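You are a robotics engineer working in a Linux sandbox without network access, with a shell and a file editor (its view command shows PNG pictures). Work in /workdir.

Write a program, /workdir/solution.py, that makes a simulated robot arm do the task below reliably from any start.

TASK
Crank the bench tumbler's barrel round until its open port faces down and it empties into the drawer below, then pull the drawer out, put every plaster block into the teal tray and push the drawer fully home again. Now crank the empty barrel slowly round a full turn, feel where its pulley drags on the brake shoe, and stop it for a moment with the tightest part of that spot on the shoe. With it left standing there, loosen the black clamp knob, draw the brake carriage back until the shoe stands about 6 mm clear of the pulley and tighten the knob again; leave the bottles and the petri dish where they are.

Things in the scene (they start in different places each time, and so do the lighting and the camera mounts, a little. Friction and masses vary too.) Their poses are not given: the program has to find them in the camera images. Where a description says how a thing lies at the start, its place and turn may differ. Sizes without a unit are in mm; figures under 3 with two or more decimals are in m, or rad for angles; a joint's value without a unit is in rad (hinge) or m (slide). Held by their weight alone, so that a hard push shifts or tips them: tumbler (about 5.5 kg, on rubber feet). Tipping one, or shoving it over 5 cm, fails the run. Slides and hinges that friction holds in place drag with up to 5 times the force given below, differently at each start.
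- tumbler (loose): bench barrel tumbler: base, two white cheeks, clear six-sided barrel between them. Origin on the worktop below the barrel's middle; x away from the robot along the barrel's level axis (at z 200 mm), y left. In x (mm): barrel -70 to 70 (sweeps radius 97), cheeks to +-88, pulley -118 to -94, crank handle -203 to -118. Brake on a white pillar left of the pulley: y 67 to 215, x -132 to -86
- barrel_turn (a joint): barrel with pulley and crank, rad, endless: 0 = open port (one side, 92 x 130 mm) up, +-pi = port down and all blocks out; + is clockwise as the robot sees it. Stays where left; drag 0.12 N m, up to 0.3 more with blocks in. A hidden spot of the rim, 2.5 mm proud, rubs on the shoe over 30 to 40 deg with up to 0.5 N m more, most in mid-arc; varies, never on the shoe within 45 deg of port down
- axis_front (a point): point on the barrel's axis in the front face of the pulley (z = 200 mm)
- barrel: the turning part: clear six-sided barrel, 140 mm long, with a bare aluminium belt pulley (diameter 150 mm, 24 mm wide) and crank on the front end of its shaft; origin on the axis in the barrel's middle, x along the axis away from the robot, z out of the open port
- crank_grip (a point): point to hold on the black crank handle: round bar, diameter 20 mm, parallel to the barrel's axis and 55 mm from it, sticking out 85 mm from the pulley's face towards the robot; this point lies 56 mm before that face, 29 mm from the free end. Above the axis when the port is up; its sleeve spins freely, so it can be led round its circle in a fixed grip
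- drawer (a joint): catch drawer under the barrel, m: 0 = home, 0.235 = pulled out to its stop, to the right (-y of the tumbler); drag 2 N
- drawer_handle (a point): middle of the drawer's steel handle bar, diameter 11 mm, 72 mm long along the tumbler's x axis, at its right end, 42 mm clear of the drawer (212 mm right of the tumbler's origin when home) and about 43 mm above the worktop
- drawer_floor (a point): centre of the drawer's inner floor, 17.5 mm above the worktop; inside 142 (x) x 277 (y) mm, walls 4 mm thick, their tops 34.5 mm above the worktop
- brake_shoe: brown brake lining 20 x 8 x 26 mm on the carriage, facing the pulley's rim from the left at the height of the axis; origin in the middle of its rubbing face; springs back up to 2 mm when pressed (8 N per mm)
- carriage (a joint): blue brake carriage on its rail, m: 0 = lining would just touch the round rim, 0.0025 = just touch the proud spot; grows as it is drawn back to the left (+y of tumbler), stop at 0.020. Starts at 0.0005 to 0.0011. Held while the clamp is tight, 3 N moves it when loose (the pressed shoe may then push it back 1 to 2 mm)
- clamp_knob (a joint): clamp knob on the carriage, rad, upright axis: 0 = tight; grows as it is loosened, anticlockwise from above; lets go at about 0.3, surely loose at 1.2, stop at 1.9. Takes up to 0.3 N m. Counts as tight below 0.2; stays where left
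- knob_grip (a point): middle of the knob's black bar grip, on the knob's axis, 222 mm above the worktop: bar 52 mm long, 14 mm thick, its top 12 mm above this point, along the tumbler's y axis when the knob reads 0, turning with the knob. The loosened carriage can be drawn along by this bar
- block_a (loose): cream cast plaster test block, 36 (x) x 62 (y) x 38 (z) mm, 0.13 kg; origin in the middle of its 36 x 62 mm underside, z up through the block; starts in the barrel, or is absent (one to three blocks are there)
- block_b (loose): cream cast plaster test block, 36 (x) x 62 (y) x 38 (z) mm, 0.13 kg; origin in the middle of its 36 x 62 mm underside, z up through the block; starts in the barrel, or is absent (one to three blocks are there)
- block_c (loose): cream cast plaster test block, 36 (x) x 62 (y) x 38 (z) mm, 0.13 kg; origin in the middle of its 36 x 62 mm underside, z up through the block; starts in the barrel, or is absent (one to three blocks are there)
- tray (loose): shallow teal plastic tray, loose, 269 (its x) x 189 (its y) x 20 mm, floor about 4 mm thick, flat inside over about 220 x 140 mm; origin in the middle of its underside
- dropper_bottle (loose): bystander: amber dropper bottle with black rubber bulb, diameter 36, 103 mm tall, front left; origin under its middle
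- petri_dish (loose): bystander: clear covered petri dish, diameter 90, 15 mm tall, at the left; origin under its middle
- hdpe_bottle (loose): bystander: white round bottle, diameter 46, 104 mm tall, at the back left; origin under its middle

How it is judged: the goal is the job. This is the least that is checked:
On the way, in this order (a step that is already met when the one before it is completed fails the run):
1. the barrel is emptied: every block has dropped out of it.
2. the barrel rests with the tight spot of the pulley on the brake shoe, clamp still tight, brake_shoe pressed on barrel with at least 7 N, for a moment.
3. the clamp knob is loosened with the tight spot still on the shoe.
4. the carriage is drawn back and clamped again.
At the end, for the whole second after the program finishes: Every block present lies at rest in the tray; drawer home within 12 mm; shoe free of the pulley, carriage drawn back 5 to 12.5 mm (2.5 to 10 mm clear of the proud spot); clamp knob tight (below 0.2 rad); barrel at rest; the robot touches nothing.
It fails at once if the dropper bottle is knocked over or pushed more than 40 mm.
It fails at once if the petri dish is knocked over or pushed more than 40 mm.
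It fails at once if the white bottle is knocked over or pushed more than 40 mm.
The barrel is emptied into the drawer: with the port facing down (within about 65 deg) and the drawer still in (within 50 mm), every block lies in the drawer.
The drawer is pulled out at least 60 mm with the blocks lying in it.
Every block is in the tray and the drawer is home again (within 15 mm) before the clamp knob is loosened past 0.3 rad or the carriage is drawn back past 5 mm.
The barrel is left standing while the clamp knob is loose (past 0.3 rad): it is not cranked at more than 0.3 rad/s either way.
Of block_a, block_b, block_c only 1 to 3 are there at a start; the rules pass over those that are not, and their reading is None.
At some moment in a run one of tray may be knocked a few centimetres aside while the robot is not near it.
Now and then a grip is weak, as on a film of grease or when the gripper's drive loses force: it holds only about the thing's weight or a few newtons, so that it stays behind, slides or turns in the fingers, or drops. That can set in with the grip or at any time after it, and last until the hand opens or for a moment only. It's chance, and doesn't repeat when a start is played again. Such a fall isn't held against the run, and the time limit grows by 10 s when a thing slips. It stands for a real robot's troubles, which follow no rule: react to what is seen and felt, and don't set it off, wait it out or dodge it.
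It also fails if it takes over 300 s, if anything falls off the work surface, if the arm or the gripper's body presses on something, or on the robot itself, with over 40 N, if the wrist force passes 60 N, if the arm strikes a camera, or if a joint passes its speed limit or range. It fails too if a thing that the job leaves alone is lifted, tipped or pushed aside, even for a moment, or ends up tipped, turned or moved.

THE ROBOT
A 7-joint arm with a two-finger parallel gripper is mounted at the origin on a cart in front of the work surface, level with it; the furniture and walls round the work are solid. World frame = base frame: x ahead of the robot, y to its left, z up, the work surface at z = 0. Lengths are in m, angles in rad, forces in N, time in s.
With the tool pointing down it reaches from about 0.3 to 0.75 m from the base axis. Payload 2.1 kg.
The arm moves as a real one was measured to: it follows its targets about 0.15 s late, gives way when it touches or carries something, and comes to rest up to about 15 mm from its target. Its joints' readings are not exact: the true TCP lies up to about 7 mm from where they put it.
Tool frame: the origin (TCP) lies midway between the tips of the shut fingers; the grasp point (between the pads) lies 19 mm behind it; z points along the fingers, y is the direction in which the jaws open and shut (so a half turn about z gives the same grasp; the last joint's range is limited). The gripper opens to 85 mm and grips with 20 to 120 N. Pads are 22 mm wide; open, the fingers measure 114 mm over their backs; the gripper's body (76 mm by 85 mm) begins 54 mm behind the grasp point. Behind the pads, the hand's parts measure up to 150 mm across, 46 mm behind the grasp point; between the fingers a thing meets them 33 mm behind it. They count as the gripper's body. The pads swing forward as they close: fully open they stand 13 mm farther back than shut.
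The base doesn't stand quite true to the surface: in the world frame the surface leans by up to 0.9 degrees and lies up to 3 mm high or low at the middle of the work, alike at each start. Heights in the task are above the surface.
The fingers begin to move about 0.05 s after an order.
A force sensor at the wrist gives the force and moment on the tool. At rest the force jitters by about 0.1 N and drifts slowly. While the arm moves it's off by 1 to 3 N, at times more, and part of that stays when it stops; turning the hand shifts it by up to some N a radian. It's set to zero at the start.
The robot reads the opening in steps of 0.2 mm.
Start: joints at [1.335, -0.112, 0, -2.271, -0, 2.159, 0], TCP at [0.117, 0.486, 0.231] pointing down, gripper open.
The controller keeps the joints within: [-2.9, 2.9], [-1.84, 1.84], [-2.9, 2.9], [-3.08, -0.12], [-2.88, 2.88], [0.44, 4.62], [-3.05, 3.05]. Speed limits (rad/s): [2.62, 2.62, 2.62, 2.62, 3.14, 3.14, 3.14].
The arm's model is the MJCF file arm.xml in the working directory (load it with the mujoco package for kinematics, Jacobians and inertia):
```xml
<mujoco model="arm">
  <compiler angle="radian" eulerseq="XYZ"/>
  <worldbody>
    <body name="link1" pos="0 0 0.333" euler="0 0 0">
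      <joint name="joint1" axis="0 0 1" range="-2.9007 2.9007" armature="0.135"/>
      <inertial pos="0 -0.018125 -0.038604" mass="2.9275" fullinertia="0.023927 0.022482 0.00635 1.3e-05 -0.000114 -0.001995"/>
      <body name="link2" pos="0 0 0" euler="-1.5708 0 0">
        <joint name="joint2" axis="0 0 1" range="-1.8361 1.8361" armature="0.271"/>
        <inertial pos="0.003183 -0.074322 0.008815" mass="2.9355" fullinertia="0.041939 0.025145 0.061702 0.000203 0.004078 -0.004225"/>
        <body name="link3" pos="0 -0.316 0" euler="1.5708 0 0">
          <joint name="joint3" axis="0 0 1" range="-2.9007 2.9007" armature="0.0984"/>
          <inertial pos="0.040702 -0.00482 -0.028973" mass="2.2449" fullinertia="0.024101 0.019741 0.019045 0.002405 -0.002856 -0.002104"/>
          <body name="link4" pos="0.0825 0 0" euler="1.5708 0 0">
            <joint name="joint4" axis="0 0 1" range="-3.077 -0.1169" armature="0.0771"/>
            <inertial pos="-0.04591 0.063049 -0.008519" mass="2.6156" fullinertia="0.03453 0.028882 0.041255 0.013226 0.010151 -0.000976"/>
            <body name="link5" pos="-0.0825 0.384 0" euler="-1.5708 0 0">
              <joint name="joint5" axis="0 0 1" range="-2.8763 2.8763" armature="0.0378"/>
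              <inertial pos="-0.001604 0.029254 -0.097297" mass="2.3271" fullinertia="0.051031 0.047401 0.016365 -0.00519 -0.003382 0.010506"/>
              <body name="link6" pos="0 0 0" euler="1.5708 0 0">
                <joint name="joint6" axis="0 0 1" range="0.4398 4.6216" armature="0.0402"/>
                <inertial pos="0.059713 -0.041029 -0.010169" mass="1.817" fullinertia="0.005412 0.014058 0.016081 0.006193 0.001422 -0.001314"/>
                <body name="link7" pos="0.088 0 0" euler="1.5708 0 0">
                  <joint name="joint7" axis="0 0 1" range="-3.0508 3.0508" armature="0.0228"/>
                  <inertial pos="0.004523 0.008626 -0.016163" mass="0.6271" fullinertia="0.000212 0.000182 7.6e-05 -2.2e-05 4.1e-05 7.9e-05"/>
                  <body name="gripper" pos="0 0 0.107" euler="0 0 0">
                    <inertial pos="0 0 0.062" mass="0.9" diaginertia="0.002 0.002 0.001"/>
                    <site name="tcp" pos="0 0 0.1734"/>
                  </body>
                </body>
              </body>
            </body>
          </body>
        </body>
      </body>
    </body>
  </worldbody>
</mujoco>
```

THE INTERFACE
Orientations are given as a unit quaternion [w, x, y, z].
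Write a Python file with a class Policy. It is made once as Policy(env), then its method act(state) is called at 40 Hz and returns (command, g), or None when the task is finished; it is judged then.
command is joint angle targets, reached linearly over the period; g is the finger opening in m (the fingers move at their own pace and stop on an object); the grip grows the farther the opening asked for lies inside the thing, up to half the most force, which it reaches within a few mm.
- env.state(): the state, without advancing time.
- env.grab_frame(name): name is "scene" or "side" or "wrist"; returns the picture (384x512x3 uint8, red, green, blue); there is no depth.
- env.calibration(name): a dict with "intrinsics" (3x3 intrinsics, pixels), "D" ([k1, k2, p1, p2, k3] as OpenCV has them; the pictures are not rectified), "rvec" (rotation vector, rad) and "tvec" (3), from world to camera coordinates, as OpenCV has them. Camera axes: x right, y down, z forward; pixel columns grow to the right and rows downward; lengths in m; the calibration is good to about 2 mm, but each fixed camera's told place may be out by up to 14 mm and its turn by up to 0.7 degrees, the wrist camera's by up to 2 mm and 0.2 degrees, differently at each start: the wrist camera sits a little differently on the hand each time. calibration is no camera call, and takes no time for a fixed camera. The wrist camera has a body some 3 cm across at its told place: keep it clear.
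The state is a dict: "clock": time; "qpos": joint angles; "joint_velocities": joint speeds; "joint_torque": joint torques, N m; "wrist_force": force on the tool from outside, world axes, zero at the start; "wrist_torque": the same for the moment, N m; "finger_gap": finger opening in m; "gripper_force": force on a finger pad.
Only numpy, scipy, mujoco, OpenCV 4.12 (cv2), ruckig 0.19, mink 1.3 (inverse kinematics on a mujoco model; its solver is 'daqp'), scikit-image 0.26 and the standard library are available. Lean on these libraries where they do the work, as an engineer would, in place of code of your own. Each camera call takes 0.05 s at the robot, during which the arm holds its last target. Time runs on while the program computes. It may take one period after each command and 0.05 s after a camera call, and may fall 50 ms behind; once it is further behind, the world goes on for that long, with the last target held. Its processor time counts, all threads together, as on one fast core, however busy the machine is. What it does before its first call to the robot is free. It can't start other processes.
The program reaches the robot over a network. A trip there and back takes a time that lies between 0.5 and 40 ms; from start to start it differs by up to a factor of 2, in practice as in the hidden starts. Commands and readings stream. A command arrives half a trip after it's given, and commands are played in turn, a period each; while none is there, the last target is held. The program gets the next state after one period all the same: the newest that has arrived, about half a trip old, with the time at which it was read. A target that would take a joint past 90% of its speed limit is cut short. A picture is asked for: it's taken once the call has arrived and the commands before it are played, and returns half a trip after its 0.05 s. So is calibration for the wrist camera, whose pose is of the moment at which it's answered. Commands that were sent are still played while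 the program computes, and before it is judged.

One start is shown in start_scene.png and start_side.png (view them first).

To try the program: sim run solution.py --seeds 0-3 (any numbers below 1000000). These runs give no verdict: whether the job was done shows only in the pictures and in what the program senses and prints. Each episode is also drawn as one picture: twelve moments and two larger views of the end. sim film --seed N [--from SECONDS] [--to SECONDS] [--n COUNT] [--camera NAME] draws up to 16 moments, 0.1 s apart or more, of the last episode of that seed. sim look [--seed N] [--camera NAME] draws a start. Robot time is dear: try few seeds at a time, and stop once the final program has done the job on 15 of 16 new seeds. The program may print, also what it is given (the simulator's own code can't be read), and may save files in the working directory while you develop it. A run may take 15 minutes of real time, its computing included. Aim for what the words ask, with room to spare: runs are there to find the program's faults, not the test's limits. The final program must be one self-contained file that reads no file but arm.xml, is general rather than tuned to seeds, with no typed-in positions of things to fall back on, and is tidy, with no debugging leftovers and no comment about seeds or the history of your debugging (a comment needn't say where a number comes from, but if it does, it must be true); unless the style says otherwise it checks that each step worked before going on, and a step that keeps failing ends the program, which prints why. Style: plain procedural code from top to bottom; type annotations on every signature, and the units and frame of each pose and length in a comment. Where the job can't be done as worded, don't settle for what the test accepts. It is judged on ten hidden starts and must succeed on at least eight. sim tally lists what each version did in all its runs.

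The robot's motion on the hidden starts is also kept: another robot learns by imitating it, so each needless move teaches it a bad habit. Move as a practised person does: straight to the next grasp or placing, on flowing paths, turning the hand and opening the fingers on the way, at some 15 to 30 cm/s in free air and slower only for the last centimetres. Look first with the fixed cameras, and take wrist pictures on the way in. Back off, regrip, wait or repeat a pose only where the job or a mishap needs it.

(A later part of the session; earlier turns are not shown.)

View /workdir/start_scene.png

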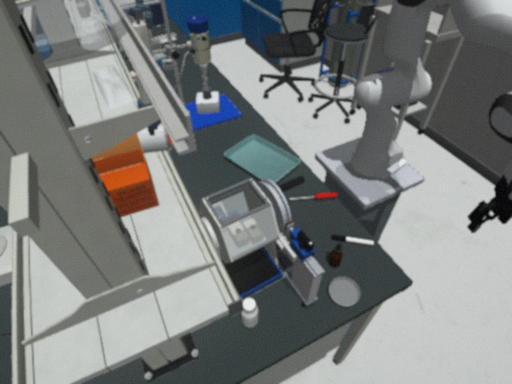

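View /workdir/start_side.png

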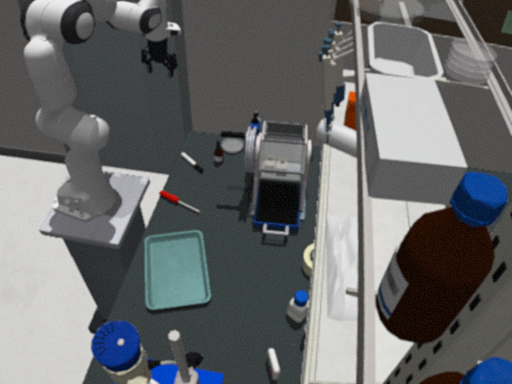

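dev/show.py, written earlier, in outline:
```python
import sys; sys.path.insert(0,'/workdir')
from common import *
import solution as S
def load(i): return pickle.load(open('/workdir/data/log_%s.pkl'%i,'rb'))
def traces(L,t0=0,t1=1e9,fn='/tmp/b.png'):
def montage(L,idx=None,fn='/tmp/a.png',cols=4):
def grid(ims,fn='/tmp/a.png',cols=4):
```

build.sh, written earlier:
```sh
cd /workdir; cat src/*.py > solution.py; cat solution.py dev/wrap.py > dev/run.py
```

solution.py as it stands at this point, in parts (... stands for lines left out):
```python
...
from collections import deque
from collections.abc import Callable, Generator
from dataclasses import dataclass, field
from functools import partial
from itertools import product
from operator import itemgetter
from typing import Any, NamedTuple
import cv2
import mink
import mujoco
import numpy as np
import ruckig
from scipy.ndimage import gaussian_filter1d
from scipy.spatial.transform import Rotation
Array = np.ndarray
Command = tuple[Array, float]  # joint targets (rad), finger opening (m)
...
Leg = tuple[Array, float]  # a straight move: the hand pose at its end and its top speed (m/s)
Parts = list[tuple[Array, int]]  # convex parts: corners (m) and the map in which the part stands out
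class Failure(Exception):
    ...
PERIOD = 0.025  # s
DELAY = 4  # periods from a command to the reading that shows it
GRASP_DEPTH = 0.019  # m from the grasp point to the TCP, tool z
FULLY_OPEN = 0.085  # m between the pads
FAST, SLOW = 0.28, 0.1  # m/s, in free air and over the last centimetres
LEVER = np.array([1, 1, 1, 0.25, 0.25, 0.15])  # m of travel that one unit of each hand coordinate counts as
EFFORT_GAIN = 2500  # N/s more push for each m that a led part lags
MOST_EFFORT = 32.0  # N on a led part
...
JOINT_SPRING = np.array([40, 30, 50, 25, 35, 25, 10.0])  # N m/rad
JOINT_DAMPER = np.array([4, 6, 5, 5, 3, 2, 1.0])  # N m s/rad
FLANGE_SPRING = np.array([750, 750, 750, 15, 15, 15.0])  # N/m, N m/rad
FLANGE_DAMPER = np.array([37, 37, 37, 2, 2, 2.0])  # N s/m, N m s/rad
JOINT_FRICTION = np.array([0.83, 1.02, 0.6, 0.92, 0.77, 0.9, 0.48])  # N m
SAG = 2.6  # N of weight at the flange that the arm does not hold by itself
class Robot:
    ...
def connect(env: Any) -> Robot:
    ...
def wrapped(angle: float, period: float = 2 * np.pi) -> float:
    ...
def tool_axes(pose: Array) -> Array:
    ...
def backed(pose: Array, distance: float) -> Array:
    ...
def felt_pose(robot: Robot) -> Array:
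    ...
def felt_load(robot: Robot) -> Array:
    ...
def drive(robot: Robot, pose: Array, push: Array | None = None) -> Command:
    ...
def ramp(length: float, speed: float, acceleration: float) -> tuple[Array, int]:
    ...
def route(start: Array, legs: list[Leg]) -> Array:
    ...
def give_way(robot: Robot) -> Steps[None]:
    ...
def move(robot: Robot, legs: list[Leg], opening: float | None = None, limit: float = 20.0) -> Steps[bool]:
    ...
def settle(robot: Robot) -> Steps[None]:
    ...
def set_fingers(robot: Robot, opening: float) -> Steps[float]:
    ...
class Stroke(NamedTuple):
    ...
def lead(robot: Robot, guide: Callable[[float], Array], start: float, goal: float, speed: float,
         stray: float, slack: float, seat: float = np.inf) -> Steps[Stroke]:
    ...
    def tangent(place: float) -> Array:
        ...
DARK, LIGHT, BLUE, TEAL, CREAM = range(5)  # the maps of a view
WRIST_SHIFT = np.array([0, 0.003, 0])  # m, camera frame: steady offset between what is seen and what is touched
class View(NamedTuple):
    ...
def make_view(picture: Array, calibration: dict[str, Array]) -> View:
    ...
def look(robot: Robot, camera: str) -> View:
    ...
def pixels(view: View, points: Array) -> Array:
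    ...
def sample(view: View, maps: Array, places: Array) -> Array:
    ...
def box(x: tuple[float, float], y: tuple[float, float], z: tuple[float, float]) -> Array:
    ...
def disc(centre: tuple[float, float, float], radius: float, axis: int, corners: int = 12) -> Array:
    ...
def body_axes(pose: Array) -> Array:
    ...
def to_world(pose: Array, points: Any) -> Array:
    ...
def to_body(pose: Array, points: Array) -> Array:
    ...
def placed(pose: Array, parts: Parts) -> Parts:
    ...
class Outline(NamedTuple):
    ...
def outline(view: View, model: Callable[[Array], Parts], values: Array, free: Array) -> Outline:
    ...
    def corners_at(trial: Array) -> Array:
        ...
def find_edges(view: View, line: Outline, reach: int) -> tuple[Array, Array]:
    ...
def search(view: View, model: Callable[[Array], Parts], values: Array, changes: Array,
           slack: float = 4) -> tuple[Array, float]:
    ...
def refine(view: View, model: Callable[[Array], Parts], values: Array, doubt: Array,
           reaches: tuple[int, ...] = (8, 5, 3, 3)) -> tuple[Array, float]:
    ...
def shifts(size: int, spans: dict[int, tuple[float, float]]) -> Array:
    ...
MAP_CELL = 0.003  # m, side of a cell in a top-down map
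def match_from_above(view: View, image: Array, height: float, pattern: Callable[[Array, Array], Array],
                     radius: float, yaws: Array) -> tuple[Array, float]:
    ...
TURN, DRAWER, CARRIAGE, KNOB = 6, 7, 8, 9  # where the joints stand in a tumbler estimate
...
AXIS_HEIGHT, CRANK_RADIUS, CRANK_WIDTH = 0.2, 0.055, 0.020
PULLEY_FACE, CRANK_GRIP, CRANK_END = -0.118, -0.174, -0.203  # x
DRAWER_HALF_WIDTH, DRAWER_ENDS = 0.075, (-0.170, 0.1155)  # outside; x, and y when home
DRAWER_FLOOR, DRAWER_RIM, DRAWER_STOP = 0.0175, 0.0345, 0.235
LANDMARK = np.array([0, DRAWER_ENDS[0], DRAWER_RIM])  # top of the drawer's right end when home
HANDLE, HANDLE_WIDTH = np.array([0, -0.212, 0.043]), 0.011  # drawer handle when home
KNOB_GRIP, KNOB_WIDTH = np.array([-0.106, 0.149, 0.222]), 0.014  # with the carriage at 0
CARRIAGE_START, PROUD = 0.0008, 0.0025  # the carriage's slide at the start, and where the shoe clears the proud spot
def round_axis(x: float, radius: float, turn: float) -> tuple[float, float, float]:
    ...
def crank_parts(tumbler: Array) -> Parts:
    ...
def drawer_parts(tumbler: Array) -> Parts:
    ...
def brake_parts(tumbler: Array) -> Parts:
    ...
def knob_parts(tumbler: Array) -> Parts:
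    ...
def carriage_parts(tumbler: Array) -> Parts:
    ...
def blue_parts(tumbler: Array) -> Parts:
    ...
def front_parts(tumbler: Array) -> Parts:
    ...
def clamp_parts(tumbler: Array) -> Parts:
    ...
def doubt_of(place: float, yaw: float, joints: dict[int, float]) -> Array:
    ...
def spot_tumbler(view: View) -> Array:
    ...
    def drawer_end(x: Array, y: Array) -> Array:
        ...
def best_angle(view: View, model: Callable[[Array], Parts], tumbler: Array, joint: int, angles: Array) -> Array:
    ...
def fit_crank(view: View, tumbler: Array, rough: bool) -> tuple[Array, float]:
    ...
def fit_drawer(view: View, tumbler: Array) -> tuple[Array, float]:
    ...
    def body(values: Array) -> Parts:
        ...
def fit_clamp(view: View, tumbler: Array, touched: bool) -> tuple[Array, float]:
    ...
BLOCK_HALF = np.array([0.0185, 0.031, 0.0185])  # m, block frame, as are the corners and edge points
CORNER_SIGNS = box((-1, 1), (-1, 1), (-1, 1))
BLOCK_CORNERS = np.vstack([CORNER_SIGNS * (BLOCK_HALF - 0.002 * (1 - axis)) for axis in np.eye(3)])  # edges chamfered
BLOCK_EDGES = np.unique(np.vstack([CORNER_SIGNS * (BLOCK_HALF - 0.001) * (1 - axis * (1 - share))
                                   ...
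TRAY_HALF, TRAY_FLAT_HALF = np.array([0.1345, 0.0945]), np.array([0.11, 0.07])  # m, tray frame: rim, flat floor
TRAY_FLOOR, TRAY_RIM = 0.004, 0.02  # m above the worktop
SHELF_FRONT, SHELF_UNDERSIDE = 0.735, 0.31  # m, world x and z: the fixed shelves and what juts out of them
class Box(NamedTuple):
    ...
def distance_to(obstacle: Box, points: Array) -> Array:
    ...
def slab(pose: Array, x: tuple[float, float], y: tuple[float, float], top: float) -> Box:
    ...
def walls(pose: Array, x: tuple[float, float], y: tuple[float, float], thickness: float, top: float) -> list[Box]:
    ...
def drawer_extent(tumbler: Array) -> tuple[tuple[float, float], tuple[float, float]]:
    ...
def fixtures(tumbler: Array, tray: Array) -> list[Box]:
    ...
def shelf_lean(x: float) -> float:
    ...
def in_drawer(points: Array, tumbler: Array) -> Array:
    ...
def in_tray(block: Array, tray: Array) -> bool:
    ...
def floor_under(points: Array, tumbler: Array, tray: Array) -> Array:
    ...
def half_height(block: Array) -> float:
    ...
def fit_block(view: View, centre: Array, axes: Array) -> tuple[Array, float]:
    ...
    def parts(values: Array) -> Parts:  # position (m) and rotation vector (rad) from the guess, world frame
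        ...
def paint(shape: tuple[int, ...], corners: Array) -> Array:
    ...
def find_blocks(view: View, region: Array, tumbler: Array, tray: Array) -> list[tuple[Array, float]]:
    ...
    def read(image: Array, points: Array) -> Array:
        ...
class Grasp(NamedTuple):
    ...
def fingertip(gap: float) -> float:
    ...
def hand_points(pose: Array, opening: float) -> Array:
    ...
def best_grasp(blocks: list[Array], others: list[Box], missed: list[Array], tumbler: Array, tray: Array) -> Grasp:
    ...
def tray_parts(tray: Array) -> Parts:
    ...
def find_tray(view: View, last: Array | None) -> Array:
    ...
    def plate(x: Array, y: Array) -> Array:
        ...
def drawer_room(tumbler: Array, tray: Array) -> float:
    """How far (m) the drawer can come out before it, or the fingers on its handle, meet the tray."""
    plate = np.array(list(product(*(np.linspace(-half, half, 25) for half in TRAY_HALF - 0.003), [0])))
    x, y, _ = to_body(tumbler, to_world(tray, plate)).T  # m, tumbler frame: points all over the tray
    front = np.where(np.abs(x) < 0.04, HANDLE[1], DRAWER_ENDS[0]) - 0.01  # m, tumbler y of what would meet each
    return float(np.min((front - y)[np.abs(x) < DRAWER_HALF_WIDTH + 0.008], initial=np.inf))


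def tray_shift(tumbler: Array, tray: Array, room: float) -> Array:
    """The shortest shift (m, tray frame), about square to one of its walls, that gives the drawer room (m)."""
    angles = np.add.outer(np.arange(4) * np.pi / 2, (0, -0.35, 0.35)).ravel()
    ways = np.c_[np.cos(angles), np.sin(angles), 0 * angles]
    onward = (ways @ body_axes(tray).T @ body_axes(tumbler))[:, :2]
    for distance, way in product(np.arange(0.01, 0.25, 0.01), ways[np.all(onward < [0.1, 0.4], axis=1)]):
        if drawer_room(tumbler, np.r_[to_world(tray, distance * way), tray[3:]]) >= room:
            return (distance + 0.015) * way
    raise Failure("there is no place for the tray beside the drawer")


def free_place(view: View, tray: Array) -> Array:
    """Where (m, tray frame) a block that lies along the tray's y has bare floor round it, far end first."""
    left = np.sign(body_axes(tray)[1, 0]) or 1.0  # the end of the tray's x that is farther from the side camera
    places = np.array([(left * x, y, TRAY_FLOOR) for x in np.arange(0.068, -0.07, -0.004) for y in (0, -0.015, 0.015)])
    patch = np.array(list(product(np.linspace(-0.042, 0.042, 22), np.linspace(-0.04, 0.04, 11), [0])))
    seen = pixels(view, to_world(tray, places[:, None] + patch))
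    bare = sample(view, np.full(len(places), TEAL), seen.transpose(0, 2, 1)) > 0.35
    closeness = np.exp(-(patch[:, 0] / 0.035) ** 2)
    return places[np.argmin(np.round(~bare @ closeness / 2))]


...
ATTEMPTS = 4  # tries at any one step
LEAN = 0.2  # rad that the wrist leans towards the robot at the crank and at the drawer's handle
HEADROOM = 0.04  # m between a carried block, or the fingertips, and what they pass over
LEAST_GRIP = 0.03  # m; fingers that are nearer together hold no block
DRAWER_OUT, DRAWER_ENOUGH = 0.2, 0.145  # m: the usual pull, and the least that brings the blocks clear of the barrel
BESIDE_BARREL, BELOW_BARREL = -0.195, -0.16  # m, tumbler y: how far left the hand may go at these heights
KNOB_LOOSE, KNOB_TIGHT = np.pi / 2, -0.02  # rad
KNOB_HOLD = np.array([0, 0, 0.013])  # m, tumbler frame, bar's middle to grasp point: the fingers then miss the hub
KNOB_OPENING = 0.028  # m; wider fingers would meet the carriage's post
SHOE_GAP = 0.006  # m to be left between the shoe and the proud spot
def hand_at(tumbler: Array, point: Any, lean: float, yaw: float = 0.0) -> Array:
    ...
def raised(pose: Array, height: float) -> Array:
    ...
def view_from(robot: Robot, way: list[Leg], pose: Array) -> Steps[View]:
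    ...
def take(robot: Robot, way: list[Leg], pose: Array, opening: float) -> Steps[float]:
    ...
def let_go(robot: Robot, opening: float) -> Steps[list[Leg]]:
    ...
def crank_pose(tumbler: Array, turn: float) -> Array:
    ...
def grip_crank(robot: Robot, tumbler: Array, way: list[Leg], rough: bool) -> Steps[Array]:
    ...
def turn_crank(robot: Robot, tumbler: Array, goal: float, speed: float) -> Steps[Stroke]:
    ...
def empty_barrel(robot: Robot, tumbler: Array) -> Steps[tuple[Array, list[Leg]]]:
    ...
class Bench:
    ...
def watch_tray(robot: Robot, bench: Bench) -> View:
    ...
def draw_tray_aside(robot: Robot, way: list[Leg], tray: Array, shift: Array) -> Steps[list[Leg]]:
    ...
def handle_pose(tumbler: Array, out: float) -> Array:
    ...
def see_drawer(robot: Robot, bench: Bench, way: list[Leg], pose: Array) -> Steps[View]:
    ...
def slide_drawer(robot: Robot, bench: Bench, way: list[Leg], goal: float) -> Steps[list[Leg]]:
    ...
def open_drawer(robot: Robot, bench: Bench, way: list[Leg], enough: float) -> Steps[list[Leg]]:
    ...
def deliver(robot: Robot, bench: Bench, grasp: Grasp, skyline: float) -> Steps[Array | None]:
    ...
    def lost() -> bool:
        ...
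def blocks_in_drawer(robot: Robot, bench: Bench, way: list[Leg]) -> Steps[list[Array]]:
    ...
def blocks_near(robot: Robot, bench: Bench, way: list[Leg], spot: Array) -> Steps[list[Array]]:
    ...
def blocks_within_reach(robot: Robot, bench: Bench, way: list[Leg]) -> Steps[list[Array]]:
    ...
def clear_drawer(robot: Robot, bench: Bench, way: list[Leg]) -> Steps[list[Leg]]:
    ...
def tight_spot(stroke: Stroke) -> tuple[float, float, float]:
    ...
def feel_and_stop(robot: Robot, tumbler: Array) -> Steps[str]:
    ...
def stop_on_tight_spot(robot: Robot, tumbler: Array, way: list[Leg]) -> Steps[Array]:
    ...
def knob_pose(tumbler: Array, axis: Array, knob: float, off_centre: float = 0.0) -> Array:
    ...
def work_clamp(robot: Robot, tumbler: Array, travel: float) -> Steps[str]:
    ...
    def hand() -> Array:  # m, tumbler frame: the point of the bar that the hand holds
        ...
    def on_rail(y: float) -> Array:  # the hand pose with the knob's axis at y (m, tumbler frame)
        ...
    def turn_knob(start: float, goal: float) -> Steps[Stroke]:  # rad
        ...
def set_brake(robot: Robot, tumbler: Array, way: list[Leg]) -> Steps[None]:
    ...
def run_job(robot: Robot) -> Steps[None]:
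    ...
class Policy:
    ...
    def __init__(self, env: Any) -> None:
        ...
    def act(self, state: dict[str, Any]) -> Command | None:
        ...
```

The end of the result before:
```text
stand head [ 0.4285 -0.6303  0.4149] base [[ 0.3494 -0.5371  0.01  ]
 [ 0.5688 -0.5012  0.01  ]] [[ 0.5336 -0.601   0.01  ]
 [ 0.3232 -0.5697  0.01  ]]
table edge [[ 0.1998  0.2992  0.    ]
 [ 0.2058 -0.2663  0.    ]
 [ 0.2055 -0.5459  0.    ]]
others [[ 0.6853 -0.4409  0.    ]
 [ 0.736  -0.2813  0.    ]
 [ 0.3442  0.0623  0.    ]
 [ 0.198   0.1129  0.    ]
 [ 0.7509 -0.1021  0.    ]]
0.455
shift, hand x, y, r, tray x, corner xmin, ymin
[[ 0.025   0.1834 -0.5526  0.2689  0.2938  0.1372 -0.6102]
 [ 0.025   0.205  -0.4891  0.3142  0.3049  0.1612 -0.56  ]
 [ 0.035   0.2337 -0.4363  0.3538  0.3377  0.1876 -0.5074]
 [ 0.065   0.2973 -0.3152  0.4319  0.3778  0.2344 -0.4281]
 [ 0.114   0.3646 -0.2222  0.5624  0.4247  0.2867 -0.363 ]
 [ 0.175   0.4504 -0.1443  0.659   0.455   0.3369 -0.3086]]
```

```bash
cd /workdir/dev; python - <<'E'
from show import *
rng=np.random.default_rng(0); C=[]
while len(C)<250:
    t=np.r_[rng.uniform(.555,.66),rng.uniform(.015,.18),0,0,0,rng.uniform(-.12,.12),0,0,0,0]
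    tr=np.r_[rng.uniform(.36,.48),rng.uniform(-.335,-.21),0,0,0,rng.uniform(0,np.pi)]
    if .01<S.drawer_room(t,tr)<.145: C.append((t,tr))
def shift(t,tr,room,heads):
    ways=np.c_[np.cos(heads),np.sin(heads),0*heads]@S.body_axes(t).T@S.body_axes(tr)
    for d,w in S.product(np.arange(.01,.25,.01),ways):
        if S.drawer_room(t,np.r_[S.to_world(tr,d*w),tr[3:]])>=room: return (d+.015)*w
for heads in ([0],[0,.35],[.25],[-.2,0,.2,.4]):
    R=[]
    for t,tr in C:
        s=shift(t,tr,.165,np.pi+np.array(heads)); pull=s/np.linalg.norm(s); hook=pull*np.min(S.TRAY_FLAT_HALF/np.maximum(np.abs(pull[:2]),1e-6))
        e=S.to_world(tr,hook+s); nt=np.r_[S.to_world(tr,s),tr[3:]]; c=S.tray_parts(nt)[0][0]
        R.append([np.linalg.norm(s),e[0],e[1],np.hypot(e[0],e[1]),nt[0],c[:,0].min(),c[:,1].min()])
    print(heads,'shift, hand x, y, r, tray x, corner xmin, ymin'); print(np.percentile(R,[0,2,10,50,90,100],axis=0))
E
```

```text
[0] shift, hand x, y, r, tray x, corner xmin, ymin
[[ 0.025   0.1501 -0.3419  0.2697  0.2606  0.104  -0.4912]
 [ 0.025   0.1808 -0.327   0.2858  0.292   0.1376 -0.4752]
 [ 0.035   0.2039 -0.3142  0.321   0.3108  0.1651 -0.46  ]
 [ 0.075   0.2599 -0.2638  0.3754  0.3577  0.2129 -0.4048]
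 [ 0.125   0.3146 -0.2197  0.4253  0.4026  0.2636 -0.3588]
 [ 0.185   0.3748 -0.1885  0.4856  0.4447  0.3446 -0.3103]]
[0, 0.35] shift, hand x, y, r, tray x, corner xmin, ymin
[[ 0.025   0.16   -0.4092  0.2709  0.2728  0.1163 -0.5286]
 [ 0.025   0.1925 -0.387   0.3041  0.3004  0.1504 -0.4984]
 [ 0.035   0.218  -0.3622  0.3378  0.3189  0.1733 -0.4779]
 [ 0.065   0.2705 -0.2841  0.3952  0.3643  0.2204 -0.4144]
 [ 0.125   0.3214 -0.2254  0.4598  0.4069  0.2722 -0.3612]
 [ 0.185   0.3748 -0.1885  0.4978  0.4447  0.3446 -0.3103]]
[0.25] shift, hand x, y, r, tray x, corner xmin, ymin
[[ 0.025   0.1512 -0.392   0.3104  0.271   0.1144 -0.5165]
 [ 0.025   0.1863 -0.379   0.3335  0.2939  0.1509 -0.4971]
 [ 0.035   0.2116 -0.3598  0.3647  0.3175  0.1689 -0.4794]
 [ 0.065   0.2661 -0.3082  0.4135  0.3632  0.221  -0.4244]
 [ 0.125   0.3237 -0.2615  0.4596  0.406   0.27   -0.372 ]
 [ 0.195   0.3794 -0.2371  0.5099  0.4462  0.3462 -0.334 ]]
[-0.2, 0, 0.2, 0.4] shift, hand x, y, r, tray x, corner xmin, ymin
[[ 0.025   0.1469 -0.4127  0.2384  0.2704  0.1138 -0.5331]
 [ 0.025   0.1948 -0.3937  0.2783  0.3032  0.1532 -0.5036]
 [ 0.035   0.2225 -0.3607  0.3243  0.3274  0.1782 -0.4776]
 [ 0.065   0.2732 -0.2679  0.3857  0.3645  0.2212 -0.4073]
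 [ 0.115   0.3264 -0.1953  0.459   0.4086  0.2714 -0.3502]
 [ 0.185   0.3744 -0.142   0.508   0.445   0.3449 -0.2802]]
```

```bash
cd /workdir && python - <<'E'
s=open('src/40_blocks.py').read()
a=s.index('def tray_shift'); b=s.index('def free_place')
s=s[:a]+'''def tray_shift(tumbler: Array, tray: Array, room: float) -> Array:
    """The shift (m, tray frame), towards the robot and a little to the right, that gives the drawer room (m)."""
    pull = body_axes(tray).T @ body_axes(tumbler) @ [-np.cos(0.25), -np.sin(0.25), 0] * [1, 1, 0]
    for distance in np.arange(0.01, 0.25, 0.01):
        if drawer_room(tumbler, np.r_[to_world(tray, distance * pull), tray[3:]]) >= room:
            return (distance + 0.015) * pull
    raise Failure("there is no place for the tray beside the drawer")


'''+s[b:]
open('src/40_blocks.py','w').write(s)
E
sh dev/build.sh; awk 'length>120{print FILENAME": "FNR": "$0}' solution.py
sim run dev/run.py --seeds 103 | tee /tmp/o.txt; cd dev; python show.py $(grep -o 'log [0-9]*' /tmp/o.txt | cut -c5-) 7 30
```

View /tmp/b.png

View /tmp/a.png

```text
seed 103: ran (66.69 s, 0.45 s of it while the program computed)
  peaks (forces smoothed over 0.04 s; joint_speed as a share of its limit): {'wrist_N': 18.85, 'joint_speed': 0.59}
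  printed:
    log 67887
    [65.0] Done: the shoe stands 5.6 mm clear and the knob reads -0.00 rad.
seed 103 drawn, picture: /workdir/pics/film_34_103.png
1 run
  0.0 spot_tumbler pic 0 [0.5894 0.0598 0.     0.     0.     0.08   0.     0.     0.0008 0.    ] 0.06s
  2.6 fit_crank pic 1 [ 0.6108  0.0169  0.0025 -0.0042 -0.0007  0.0493  0.0592  0.      0.0008  0.    ] 0.7355371900826446 0.24s
  4.5 lead 0.059->3.142 end 3.1530 '' dur 2.9 drag med 8.1 max 19.1
  7.7 find_tray pic 2 [ 0.4552 -0.2692  0.      0.      0.      2.3917] 0.05s
  7.7 tray_shift pic 2 [0.0473 0.0824 0.    ] 0.00s
 11.6 find_tray pic 3 [ 0.3562 -0.3091  0.      0.      0.      2.2669] 0.06s
 13.7 fit_drawer pic 4 [ 0.6144  0.0168 -0.0002 -0.0035 -0.0006  0.0518  3.153  -0.0094  0.0008  0.    ] 0.47126436781609193 0.03s
 15.3 lead 0.000->0.200 end 0.2020 '' dur 1.8 drag med 4.8 max 6.8
 19.0 fit_drawer pic 5 [ 0.6137  0.026  -0.0013 -0.0033 -0.0004  0.0502  3.153   0.2045  0.0008  0.    ] 0.7393939393939394 0.02s
 19.0 blocks pic 5 [([0.627, -0.222, 0.036, -0.0, 0.0, 0.047], 0.58), ([0.666, -0.226, 0.036, -0.0, 0.0, 0.043], 0.42)] 0.09s
 19.0 grasp [ 0.6272 -0.222   0.0382  0.0045 -0.0962  0.0471] 0.062 0.084 0.03s
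 20.8 find_tray pic 6 [ 0.3583 -0.3049  0.      0.      0.      2.2796] 0.00s
 20.8 free_place pic 6 [0.068 0.    0.004] 0.00s
 24.0 find_tray pic 7 [ 0.3586 -0.3046  0.      0.      0.      2.2768] 0.01s
 24.0 grasp [ 0.666  -0.2257  0.0383  0.0091 -0.2127  0.0427] 0.062 0.084 0.02s
 27.2 find_tray pic 8 [ 0.3583 -0.3045  0.      0.      0.      2.2784] 0.01s
 27.2 free_place pic 8 [-0.004  0.     0.004] 0.00s
 30.5 find_tray pic 9 [ 0.3587 -0.3045  0.      0.      0.      2.2743] 0.01s
 32.6 fit_drawer pic 10 [ 0.6165  0.026  -0.0029 -0.0021 -0.0001  0.0517  3.153   0.2028  0.0008  0.    ] 0.5114942528735632 0.02s
 34.2 lead 0.203->-0.007 end -0.0037 '' dur 1.7 drag med 5.0 max 20.4
 38.6 fit_crank pic 11 [ 0.6111  0.0228  0.0015 -0.0065 -0.      0.0632  3.0444  0.      0.0008  0.    ] 0.6114285714285714 0.20s
 40.3 lead 3.044->9.328 end 9.3357 '' dur 11.0 drag med 6.8 max 17.7
 51.4 tight_spot pic 11 7.904597365975616 6.948135736955731 10.43984879681133 0.00s
 51.4 lead 9.336->7.905 end 7.9394 '' dur 2.7 drag med 7.1 max 17.4
 57.1 fit_clamp pic 12 [ 0.6117  0.0195  0.0014 -0.007   0.0005  0.0626  7.9394  0.      0.0008 -0.0033] 0.4810126582278481 0.04s
 58.5 lead -0.003->1.571 end 1.5729 '' dur 1.8 drag med 1.1 max 1.3
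 60.3 lead 0.152->0.160 end 0.1599 '' dur 1.6 drag med 9.0 max 12.8
 61.9 lead 1.573->-0.020 end -0.0158 '' dur 1.9 drag med 1.2 max 2.4
 65.0 fit_clamp pic 13 [ 0.6117  0.0195  0.0014 -0.0072  0.001   0.0626  7.9394  0.      0.0081 -0.0038] 0.4713375796178344 0.05s
```

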